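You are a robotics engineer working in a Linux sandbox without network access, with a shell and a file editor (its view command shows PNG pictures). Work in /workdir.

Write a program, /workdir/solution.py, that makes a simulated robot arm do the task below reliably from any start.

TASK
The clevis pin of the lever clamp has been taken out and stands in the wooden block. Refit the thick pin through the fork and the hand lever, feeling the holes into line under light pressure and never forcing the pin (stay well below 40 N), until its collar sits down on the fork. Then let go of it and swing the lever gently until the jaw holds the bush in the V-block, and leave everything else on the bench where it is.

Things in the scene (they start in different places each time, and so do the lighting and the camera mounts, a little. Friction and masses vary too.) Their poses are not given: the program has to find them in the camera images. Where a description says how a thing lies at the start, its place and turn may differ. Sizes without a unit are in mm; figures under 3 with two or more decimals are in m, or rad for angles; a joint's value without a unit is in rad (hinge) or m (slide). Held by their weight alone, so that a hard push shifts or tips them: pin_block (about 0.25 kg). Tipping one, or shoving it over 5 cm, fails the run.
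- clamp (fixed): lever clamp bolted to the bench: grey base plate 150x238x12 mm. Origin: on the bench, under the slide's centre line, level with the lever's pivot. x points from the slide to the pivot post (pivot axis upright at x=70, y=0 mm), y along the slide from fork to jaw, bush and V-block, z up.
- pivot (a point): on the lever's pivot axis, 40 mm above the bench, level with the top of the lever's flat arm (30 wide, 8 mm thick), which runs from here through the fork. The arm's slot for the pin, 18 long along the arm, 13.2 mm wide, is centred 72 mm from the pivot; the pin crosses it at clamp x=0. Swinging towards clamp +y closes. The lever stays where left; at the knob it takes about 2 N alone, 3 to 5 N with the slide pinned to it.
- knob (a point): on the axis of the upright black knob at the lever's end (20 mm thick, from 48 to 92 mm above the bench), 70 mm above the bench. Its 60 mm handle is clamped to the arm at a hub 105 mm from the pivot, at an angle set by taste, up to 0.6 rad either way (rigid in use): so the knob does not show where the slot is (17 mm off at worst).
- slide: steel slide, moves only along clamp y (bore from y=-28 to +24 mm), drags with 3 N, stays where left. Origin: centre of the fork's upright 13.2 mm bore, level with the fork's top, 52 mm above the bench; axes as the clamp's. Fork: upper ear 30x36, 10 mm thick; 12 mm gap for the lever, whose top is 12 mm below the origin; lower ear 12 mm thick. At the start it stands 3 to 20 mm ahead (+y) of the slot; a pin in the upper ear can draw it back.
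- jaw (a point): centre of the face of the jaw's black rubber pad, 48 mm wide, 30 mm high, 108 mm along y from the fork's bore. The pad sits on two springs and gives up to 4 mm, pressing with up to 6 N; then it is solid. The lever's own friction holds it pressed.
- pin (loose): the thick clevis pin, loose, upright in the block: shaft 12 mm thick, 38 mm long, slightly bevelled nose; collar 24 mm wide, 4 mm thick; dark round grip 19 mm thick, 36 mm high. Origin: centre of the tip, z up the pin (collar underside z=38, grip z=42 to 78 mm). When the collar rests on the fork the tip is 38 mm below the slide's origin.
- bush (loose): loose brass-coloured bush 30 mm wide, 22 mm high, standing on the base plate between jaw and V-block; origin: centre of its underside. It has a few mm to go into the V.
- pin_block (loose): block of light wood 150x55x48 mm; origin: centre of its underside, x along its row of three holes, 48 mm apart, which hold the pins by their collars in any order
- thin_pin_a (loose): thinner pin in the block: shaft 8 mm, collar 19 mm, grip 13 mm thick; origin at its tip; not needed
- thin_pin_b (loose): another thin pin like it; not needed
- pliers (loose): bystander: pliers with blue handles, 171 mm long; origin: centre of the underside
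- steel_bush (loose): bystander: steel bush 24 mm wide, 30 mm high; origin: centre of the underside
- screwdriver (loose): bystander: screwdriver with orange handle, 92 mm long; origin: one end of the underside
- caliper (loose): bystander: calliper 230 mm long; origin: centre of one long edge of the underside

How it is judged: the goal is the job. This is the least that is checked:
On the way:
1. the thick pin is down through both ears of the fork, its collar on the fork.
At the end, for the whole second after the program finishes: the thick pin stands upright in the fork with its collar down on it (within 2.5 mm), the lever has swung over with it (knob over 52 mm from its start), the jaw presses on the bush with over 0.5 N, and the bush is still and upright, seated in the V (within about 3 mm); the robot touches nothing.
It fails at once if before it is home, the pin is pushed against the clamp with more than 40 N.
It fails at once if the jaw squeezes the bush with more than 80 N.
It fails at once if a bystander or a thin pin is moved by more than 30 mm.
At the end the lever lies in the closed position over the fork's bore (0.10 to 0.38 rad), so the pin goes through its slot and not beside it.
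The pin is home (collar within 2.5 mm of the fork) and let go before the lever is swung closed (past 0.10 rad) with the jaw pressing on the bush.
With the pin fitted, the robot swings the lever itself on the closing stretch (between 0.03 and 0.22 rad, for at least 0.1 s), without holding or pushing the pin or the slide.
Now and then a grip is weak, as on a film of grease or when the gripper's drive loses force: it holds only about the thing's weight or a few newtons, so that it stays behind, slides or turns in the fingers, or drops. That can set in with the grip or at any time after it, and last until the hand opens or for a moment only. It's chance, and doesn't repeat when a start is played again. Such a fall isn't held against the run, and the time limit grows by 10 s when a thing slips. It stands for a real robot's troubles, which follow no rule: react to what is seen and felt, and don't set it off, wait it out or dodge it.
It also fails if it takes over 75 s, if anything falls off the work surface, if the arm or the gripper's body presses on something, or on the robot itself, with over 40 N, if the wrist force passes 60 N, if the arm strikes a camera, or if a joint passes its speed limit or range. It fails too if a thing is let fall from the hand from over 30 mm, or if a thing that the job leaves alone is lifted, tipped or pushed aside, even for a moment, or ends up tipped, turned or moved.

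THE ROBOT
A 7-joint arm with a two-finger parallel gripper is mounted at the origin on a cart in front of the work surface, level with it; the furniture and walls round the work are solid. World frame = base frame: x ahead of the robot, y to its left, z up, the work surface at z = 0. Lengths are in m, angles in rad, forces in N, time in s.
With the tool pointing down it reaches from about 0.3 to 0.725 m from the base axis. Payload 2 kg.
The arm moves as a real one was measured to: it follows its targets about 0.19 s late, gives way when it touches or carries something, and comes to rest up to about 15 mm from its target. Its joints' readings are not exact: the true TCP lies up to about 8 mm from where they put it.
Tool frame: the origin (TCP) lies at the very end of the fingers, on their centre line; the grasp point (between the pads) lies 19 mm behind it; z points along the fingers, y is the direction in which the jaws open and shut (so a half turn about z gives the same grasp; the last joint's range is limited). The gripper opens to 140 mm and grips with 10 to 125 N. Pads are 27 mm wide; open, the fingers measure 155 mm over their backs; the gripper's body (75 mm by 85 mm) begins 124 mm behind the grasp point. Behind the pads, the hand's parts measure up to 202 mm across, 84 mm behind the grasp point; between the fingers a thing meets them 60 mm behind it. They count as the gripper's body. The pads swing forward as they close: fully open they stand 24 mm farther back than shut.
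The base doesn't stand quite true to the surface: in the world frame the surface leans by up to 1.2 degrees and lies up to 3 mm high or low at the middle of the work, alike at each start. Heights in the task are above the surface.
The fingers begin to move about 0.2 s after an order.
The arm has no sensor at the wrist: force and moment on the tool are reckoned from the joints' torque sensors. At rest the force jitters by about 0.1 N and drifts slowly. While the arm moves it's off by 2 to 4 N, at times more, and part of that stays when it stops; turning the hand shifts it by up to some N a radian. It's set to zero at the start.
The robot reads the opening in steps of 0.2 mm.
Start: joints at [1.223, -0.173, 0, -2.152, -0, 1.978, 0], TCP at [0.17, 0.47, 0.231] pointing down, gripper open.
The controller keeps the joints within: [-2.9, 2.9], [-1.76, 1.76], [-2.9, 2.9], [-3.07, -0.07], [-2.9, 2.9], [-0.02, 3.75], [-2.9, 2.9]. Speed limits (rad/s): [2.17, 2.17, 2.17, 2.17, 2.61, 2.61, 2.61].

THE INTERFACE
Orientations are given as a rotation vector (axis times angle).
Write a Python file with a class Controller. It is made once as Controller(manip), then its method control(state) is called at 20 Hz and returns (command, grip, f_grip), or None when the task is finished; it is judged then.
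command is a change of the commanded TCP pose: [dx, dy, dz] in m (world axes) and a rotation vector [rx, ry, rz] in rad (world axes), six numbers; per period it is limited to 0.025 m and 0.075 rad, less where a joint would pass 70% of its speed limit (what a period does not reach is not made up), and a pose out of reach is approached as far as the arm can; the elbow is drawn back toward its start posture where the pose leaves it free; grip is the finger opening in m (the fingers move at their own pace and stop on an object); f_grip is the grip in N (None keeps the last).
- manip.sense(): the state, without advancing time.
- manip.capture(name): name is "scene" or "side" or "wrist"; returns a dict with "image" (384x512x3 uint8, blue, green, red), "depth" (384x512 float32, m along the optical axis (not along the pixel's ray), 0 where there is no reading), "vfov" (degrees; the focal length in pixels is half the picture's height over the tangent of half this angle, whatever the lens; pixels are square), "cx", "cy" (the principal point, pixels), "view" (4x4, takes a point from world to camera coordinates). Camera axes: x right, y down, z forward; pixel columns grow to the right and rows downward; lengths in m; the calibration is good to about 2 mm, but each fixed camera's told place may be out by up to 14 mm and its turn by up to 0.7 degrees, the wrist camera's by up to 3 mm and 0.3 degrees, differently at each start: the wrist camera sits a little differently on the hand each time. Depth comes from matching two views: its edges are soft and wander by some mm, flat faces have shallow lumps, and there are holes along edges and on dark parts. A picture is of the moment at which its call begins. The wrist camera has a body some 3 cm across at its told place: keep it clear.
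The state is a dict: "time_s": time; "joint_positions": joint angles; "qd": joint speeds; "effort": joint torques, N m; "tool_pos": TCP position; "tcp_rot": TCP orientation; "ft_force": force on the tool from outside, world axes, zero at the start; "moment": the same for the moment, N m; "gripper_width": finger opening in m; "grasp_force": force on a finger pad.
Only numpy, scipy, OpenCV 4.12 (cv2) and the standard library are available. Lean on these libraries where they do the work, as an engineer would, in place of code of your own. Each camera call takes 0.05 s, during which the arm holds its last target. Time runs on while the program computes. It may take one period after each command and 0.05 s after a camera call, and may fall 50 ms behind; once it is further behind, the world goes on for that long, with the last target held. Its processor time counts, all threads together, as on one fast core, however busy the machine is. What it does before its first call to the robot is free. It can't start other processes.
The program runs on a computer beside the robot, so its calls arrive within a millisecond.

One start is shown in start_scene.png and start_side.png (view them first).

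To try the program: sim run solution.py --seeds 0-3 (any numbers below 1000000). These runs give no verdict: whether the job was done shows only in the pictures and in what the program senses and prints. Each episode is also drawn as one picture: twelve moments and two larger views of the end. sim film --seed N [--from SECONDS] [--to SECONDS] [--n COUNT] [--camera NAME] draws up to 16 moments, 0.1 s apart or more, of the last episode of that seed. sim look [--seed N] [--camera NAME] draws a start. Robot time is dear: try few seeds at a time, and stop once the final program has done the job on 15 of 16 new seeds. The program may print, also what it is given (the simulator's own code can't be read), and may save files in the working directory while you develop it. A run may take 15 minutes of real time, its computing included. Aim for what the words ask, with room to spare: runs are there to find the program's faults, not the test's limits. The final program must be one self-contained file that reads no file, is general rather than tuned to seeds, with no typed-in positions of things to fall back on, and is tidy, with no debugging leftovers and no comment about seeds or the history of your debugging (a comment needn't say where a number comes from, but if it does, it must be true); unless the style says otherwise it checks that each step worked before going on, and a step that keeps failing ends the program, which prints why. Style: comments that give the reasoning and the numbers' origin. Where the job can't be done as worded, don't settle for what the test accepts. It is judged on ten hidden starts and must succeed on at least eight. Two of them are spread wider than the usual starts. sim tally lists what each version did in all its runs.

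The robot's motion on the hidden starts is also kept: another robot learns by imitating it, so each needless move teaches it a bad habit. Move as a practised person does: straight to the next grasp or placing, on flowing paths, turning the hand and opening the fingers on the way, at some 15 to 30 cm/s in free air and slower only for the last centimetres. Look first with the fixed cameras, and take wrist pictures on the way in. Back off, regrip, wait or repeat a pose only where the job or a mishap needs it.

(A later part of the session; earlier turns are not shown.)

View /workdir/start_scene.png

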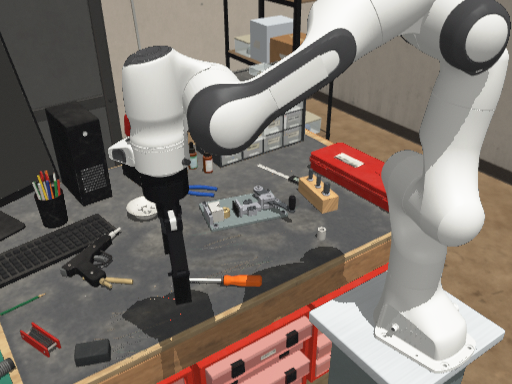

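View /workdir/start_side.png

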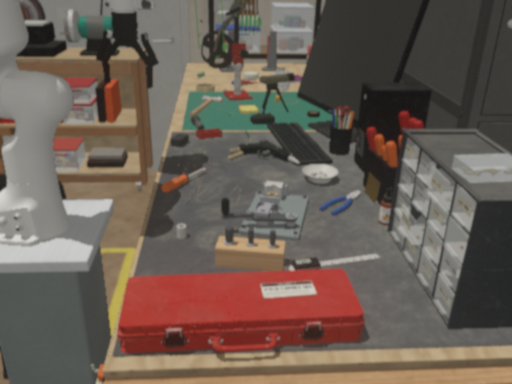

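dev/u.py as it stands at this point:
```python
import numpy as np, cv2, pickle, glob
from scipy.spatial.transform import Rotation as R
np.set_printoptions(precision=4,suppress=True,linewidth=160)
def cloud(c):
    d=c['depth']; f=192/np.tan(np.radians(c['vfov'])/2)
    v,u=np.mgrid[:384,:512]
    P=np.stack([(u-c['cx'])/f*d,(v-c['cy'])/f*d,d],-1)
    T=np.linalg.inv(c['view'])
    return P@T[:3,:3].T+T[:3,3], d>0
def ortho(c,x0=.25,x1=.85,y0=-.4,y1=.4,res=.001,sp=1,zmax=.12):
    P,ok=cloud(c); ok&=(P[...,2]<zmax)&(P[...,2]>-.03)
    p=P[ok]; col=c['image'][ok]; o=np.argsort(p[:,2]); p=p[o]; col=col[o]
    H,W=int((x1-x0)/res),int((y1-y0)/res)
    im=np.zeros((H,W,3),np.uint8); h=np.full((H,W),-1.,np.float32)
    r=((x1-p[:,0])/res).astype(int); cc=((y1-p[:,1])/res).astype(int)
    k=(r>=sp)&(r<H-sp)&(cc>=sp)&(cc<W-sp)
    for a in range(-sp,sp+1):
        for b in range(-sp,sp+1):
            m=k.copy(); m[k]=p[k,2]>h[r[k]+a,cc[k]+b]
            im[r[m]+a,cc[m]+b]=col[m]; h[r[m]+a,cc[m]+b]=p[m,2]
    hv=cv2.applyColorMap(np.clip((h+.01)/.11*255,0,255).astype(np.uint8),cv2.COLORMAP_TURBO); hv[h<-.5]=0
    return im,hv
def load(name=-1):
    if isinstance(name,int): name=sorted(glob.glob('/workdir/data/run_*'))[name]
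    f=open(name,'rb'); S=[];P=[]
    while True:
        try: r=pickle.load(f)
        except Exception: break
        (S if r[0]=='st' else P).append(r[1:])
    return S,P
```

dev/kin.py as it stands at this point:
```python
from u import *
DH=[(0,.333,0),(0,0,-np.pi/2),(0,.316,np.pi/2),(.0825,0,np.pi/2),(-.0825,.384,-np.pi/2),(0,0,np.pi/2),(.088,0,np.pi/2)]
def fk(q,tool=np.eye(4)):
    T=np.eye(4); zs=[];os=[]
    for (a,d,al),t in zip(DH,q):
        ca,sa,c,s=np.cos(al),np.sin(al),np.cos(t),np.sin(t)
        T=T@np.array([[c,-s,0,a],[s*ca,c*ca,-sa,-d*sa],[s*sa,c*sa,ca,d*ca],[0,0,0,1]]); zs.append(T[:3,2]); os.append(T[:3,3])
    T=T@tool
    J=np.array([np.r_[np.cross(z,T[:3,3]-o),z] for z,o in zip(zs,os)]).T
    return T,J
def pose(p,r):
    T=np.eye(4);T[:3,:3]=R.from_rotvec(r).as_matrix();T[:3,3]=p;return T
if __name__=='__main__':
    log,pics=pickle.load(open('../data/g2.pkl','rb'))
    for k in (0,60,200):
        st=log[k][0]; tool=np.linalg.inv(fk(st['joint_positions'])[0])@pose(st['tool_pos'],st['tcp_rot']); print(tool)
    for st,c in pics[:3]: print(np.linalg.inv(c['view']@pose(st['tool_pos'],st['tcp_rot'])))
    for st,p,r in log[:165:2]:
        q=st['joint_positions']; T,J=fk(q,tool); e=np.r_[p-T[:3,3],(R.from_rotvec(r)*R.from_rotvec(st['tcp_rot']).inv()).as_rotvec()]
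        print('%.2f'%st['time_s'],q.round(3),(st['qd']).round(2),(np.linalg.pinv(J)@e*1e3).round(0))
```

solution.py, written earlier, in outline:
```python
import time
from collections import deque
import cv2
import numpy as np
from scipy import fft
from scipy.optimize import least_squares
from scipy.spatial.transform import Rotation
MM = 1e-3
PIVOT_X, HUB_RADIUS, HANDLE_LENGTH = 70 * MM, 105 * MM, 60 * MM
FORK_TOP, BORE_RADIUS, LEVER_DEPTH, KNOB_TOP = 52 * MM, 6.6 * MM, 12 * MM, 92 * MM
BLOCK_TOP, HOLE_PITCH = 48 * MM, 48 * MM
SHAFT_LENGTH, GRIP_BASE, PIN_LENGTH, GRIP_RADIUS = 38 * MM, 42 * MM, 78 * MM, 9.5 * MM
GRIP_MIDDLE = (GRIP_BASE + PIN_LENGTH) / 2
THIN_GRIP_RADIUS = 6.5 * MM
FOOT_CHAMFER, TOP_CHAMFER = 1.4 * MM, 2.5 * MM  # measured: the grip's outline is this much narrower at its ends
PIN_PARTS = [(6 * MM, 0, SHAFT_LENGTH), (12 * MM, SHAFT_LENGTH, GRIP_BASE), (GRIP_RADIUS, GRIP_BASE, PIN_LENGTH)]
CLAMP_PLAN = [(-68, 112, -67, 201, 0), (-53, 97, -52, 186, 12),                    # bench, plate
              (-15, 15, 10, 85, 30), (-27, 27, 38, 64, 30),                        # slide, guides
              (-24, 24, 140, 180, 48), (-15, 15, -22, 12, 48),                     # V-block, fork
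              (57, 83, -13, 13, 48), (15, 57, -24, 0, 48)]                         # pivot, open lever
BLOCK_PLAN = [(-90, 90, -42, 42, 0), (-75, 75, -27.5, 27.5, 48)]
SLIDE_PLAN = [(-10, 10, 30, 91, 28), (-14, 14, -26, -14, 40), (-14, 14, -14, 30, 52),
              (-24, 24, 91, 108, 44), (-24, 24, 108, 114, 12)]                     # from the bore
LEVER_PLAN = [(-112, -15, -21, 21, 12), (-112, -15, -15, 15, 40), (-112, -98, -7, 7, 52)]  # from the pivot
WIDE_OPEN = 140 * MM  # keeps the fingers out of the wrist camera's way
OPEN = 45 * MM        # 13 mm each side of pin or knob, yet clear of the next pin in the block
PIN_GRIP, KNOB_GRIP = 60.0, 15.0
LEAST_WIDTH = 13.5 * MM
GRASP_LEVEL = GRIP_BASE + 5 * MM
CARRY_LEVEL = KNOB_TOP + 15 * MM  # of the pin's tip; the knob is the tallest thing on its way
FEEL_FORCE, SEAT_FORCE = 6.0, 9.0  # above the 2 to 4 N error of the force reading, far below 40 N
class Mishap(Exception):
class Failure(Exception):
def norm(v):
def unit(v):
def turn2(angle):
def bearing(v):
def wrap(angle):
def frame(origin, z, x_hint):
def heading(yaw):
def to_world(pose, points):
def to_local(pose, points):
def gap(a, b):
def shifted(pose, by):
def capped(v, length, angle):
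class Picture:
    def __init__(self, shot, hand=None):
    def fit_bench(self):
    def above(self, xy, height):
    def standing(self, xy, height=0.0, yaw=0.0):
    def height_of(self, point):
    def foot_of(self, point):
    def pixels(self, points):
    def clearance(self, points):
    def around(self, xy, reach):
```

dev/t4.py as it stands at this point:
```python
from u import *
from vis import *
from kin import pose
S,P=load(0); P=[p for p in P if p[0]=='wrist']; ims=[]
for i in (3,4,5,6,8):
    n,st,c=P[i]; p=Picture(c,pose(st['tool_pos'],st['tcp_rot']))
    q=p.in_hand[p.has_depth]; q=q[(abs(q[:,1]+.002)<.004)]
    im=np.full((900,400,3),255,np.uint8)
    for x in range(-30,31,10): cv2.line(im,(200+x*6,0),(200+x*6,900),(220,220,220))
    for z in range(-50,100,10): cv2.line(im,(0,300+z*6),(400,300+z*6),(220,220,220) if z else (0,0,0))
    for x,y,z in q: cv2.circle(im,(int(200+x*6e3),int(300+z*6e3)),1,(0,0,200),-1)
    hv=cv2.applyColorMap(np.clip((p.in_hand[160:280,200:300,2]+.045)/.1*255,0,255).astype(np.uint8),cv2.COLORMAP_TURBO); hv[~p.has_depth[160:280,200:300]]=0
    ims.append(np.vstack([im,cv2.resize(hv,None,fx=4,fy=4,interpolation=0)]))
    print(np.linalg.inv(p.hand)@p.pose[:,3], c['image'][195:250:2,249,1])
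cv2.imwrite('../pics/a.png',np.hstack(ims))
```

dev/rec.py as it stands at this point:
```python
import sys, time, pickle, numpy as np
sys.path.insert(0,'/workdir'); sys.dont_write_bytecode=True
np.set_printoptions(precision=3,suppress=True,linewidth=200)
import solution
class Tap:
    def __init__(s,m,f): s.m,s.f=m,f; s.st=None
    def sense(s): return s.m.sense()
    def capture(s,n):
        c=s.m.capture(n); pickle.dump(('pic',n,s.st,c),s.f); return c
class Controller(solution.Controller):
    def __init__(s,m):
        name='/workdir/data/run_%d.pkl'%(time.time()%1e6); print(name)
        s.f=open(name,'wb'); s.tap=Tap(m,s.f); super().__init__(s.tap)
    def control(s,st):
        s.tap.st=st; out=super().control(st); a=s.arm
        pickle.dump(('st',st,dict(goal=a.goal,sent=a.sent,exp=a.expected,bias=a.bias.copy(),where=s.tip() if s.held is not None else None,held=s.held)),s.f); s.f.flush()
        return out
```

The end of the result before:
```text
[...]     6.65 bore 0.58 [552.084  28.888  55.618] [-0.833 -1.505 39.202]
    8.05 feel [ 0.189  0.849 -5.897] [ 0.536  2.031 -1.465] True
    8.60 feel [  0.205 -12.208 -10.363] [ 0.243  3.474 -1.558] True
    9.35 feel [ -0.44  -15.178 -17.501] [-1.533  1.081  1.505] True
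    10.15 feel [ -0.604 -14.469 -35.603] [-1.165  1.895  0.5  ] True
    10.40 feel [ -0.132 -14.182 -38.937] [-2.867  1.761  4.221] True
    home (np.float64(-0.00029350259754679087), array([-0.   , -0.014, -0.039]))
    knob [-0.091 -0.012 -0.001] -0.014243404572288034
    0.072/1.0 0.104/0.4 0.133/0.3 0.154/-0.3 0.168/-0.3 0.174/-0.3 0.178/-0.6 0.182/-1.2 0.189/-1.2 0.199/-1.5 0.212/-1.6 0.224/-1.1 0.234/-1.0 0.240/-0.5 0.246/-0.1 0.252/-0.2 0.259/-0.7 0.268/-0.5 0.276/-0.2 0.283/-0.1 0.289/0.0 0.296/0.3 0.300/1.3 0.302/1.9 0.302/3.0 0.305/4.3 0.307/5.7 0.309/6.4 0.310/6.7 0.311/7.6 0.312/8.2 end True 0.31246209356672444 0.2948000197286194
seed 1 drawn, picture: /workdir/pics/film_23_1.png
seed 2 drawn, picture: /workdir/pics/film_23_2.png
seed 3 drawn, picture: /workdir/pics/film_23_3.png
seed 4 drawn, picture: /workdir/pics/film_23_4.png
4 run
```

```bash
cd /workdir/dev; rm ../data/run_225446.pkl; sed -i "s|name='/workdir/data/run_%d.pkl'%(time.time()%1e6)|name='/workdir/data/run_%d_%s.pkl'%(time.time()%1e6,os.urandom(2).hex())|; s/^import sys,/import os, sys,/" rec.py; cat > t9.py <<'E'
from u import *
import sys,time; sys.path.insert(0,'..')
from solution import *
from kin import pose
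ims=[]
for r,xy,yaw in((1,[.5331,.0513],.06),(2,[.552,.0289],-.243)):
    S,P=load(r); T={s['time_s']:a for s,a in S}
    for n,st,c in P:
        if n!='wrist': continue
        p=Picture(c,pose(st['tool_pos'],st['tcp_rot'])); h=T[st['time_s']]['held']
        g=p.standing(np.array(xy),.052,yaw)
        if h is None: continue
        tip=to_local(g,(p.hand@h)[:3,3])
        if tip[2]<-7 and tip[1]>-30*MM: g=shifted(g,g[:3,1]*tip[1])
        o=FORK_OUTLINE if tip[2]>.02 else np.vstack([line([-15,-12,0],[-15,20,0],[1,0]),line([-13,-14,0],[-4,-14,0],[0,1])])
        f,s=fit_outline(p,o,g,.003,.012 if tip[2]>.02 else .1)
        pts=p.in_hand[cv2.inRange(p.in_hand,(-.04,h[1,3]-.006,-.06),(.04,h[1,3]+.006,.008))>0]; ff,n=fit_pin(pts,h,[1])
        print('%.2f'%st['time_s'],f[:3,3]*1e3,'%.2f'%s,to_local(f,(p.hand@h)[:3,3])*1e3,p.up@p.hand[:3,:3],'tilt %.3f'%ff[0,2],p.plane)
        if abs(tip[0])<.004:
            im=cv2.resize(p.image[170:230,220:280],None,fx=8,fy=8,interpolation=cv2.INTER_CUBIC); im=cv2.convertScaleAbs(im,alpha=1.5)
            for oo,ps,col in((FORK_OUTLINE,f,(0,0,255)),(np.vstack([arc(.006,.003),arc(.012,.038)]),p.hand@h,(0,200,0))):
                for u in p.pixels(to_world(ps,oo[:,:3])): cv2.circle(im,tuple(int(x) for x in (u-[220,170])*8+4),1,col,-1)
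            ims.append(im)
while len(ims)%4: ims.append(ims[0]*0)
cv2.imwrite('../pics/a.png',np.vstack([np.hstack(ims[i:i+4]) for i in range(0,len(ims),4)]))
E
OMP_NUM_THREADS=1 python3 t9.py
```

View /workdir/pics/a.png

```text
4.90 [532.0424  52.8461  55.7992] 0.74 [  84.5262 -150.0429  -41.9998] [-0.0001  0.0002 -1.    ] tilt -0.011 [-0.0082 -0.0197  0.0092]
5.45 [532.438   51.7271  55.9097] 0.75 [  85.0402 -148.7925   -5.5995] [-0.0007 -0.     -1.    ] tilt -0.015 [-0.0071 -0.0208  0.0088]
6.45 [533.2009  50.7741  58.8828] 0.69 [  8.1242 -15.6813  50.8329] [-0.0007  0.0001 -1.    ] tilt -0.026 [-0.0031 -0.0201  0.0095]
6.90 [533.3044  51.367   59.1191] 0.46 [-0.4934 -1.5768 42.0352] [ 0.0005 -0.0001 -1.    ] tilt -0.038 [-0.003  -0.0192  0.0097]
7.60 [533.141   52.4578  58.9374] 0.50 [ 0.5965 -1.4174 10.204 ] [ 0.0009  0.0012 -1.    ] tilt -0.033 [-0.0032 -0.0186  0.0096]
8.25 [532.9609  52.8356  58.9223] 0.44 [ 0.5653 -1.3365 -1.3592] [ 0.0006  0.0016 -1.    ] tilt -0.021 [-0.0031 -0.0183  0.0095]
9.90 [530.3764  53.1473  58.6147] 0.21 [  3.1079 -13.4606 -13.2845] [ 0.0019  0.0008 -1.    ] tilt -0.023 [-0.0034 -0.0181  0.0094]
10.60 [532.9538  53.1522  58.5233] 0.22 [  0.7104 -12.8884 -25.5142] [ 0.0001  0.0012 -1.    ] tilt -0.010 [-0.0035 -0.0178  0.0093]
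4.85 [551.0135  30.2329  52.666 ] 0.87 [  61.086  -145.5146  -42.0223] [ 0.0007  0.0001 -1.    ] tilt 0.017 [-0.0097 -0.0167  0.0065]
5.35 [551.3031  29.3485  52.7757] 0.73 [  63.3223 -144.5943  -12.3002] [-0.0001 -0.001  -1.    ] tilt -0.003 [-0.0086 -0.018   0.006 ]
6.15 [551.9256  28.1687  54.9522] 0.68 [ 15.7215 -40.0841  53.0465] [ 0.0005  0.0008 -1.    ] tilt 0.004 [-0.0053 -0.0186  0.0064]
6.65 [552.2017  28.9816  55.6161] 0.56 [-0.8871 -2.2979 38.5253] [ 0.0001 -0.0007 -1.    ] tilt -0.001 [-0.0042 -0.0176  0.0065]
7.30 [552.2751  29.9945  55.4642] 0.69 [ 0.5115 -1.1797  8.818 ] [ 0.0019  0.0007 -1.    ] tilt -0.014 [-0.0041 -0.0169  0.0062]
7.90 [552.1554  30.4297  55.4351] 0.64 [ 0.6592 -1.2161 -3.2352] [ 0.002   0.0017 -1.    ] tilt -0.016 [-0.004  -0.0164  0.0061]
8.60 [551.5431  28.4577  55.2276] 0.30 [  0.6345 -11.6757  -9.9517] [ 0.0004  0.0014 -1.    ] tilt -0.005 [-0.0045 -0.0166  0.0062]
9.15 [552.4689  32.661   55.0654] 0.33 [  0.3825 -19.2702 -15.116 ] [ 0.0042  0.0003 -1.    ] tilt -0.006 [-0.0048 -0.0163  0.0062]
9.90 [551.943   30.5822  55.0198] 0.29 [  0.0164 -16.3531 -28.5576] [ 0.0032  0.0012 -1.    ] tilt -0.011 [-0.0048 -0.0158  0.0062]
```

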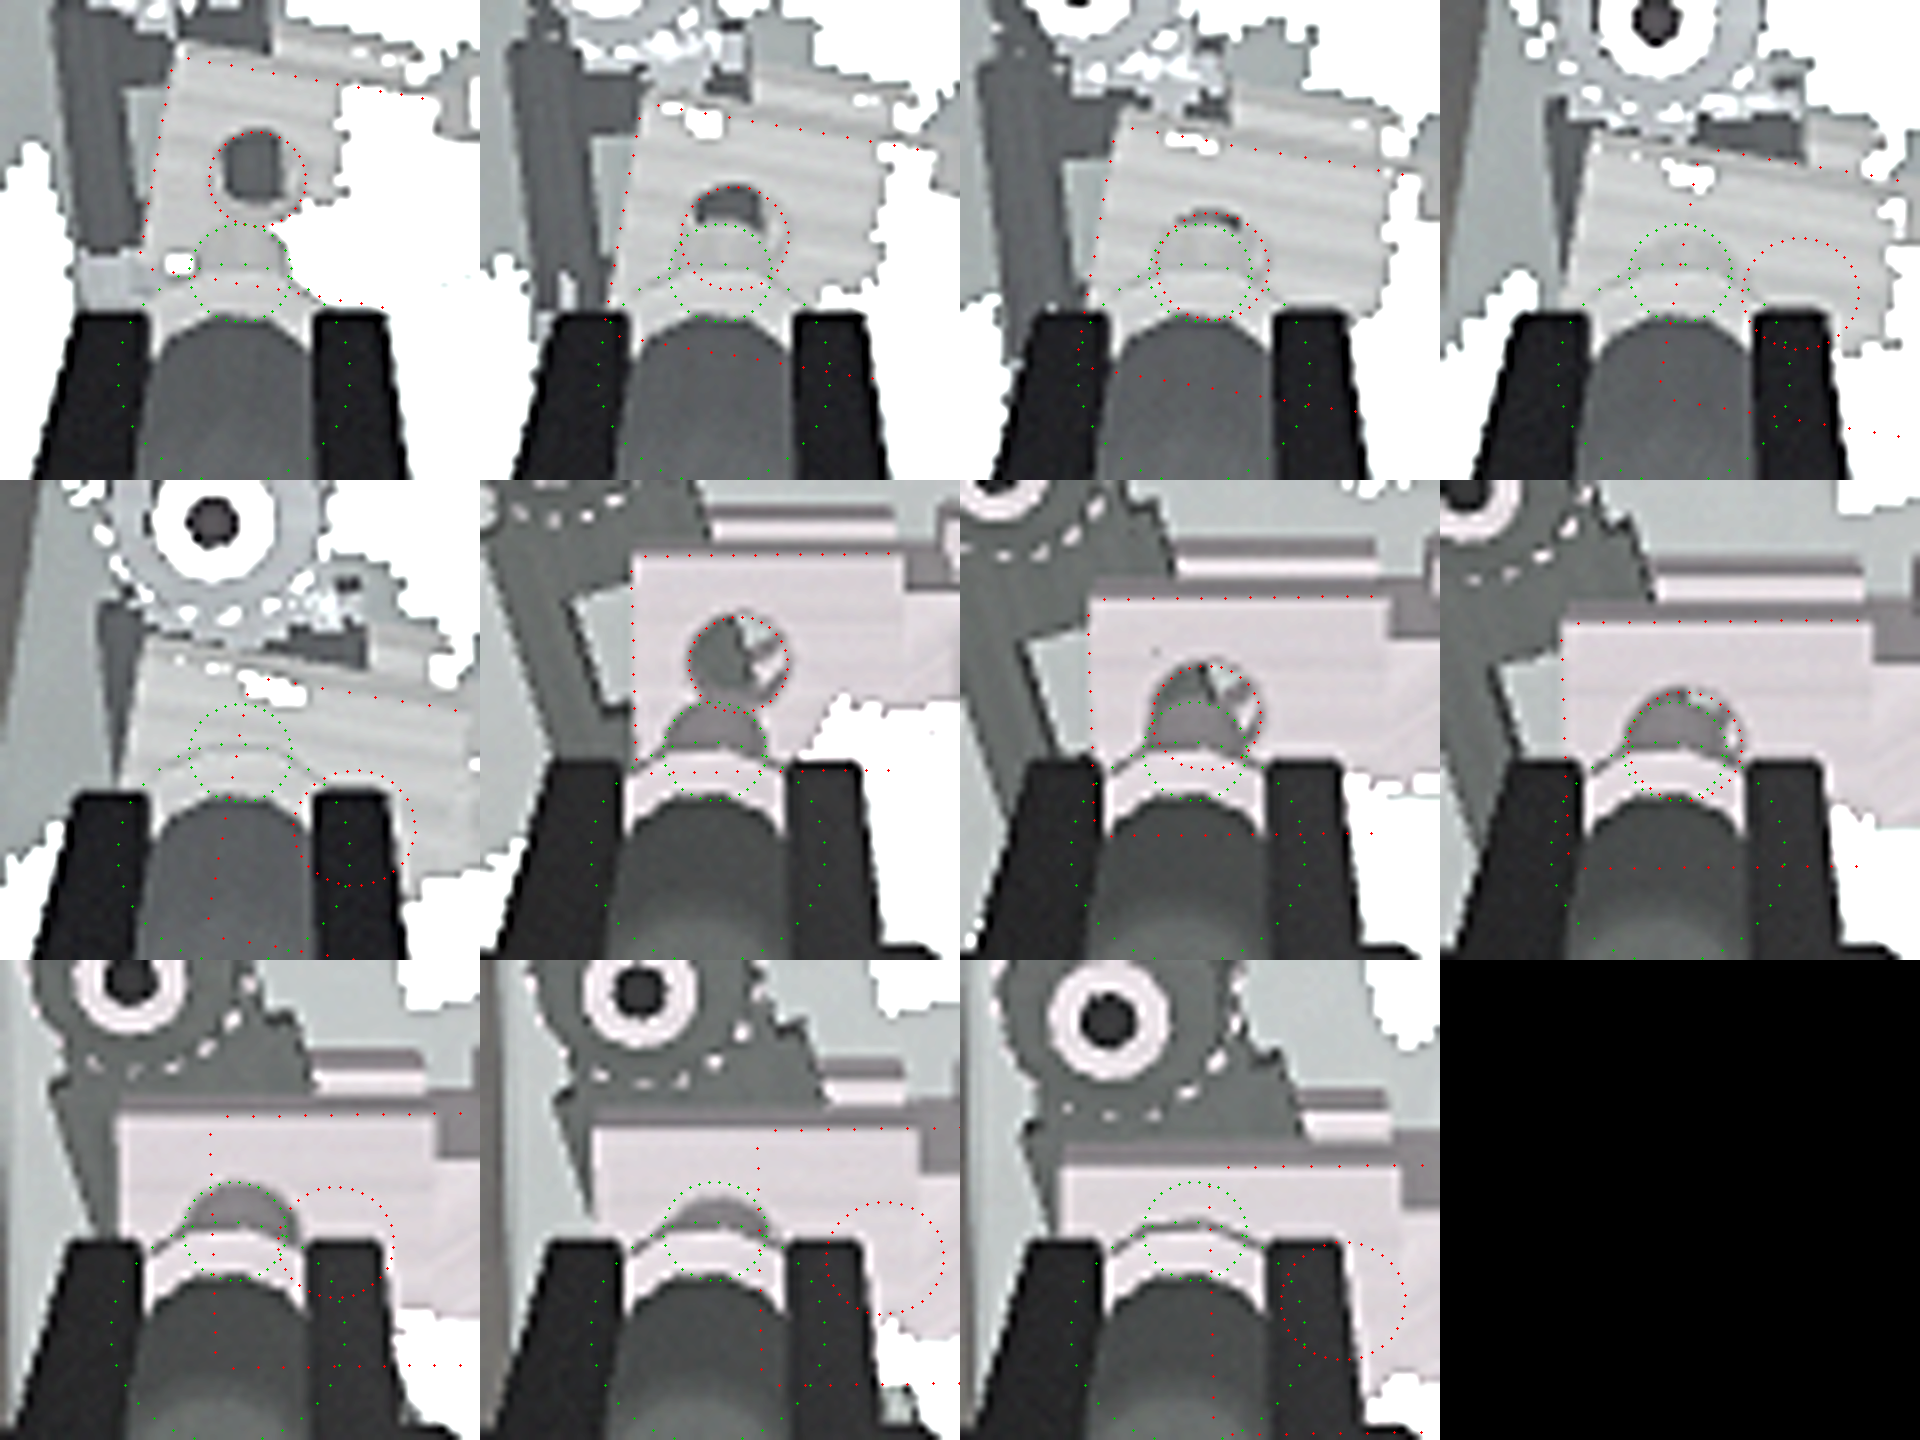

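```bash
cd /workdir/dev; cat > t10.py <<'E'
from u import *
import sys; sys.path.insert(0,'..')
from solution import *
from kin import pose
A=np.array([[Picture(pickle.load(open(f,'rb'))[c]).plane for c in ('scene','side')] for f in sorted(glob.glob('../data/start*'))])
print(A.mean(0),A.std(0),A.mean(1).std(0))
for r in (1,2):
    S,P=load(r); X=[]
    for n,st,c in P:
        if n=='wrist':
            p=Picture(c,pose(st['tool_pos'],st['tcp_rot'])); X.append(p.above(st['tool_pos'][:2],0))
    X=np.array(X); print(np.linalg.lstsq(np.c_[X[:,:2],np.ones(len(X))],X[:,2],rcond=None)[:2])
E
OMP_NUM_THREADS=1 python3 t10.py
```

```text
[[-0.0095  0.0026  0.0062]
 [-0.0126  0.0015  0.0079]] [[0.005  0.0059 0.0071]
 [0.0053 0.0056 0.0069]] [0.0038 0.0049 0.0056]
(array([-0.0111, -0.0015,  0.0129]), array([0.]))
(array([-0.0124, -0.0008,  0.0103]), array([0.]))
```

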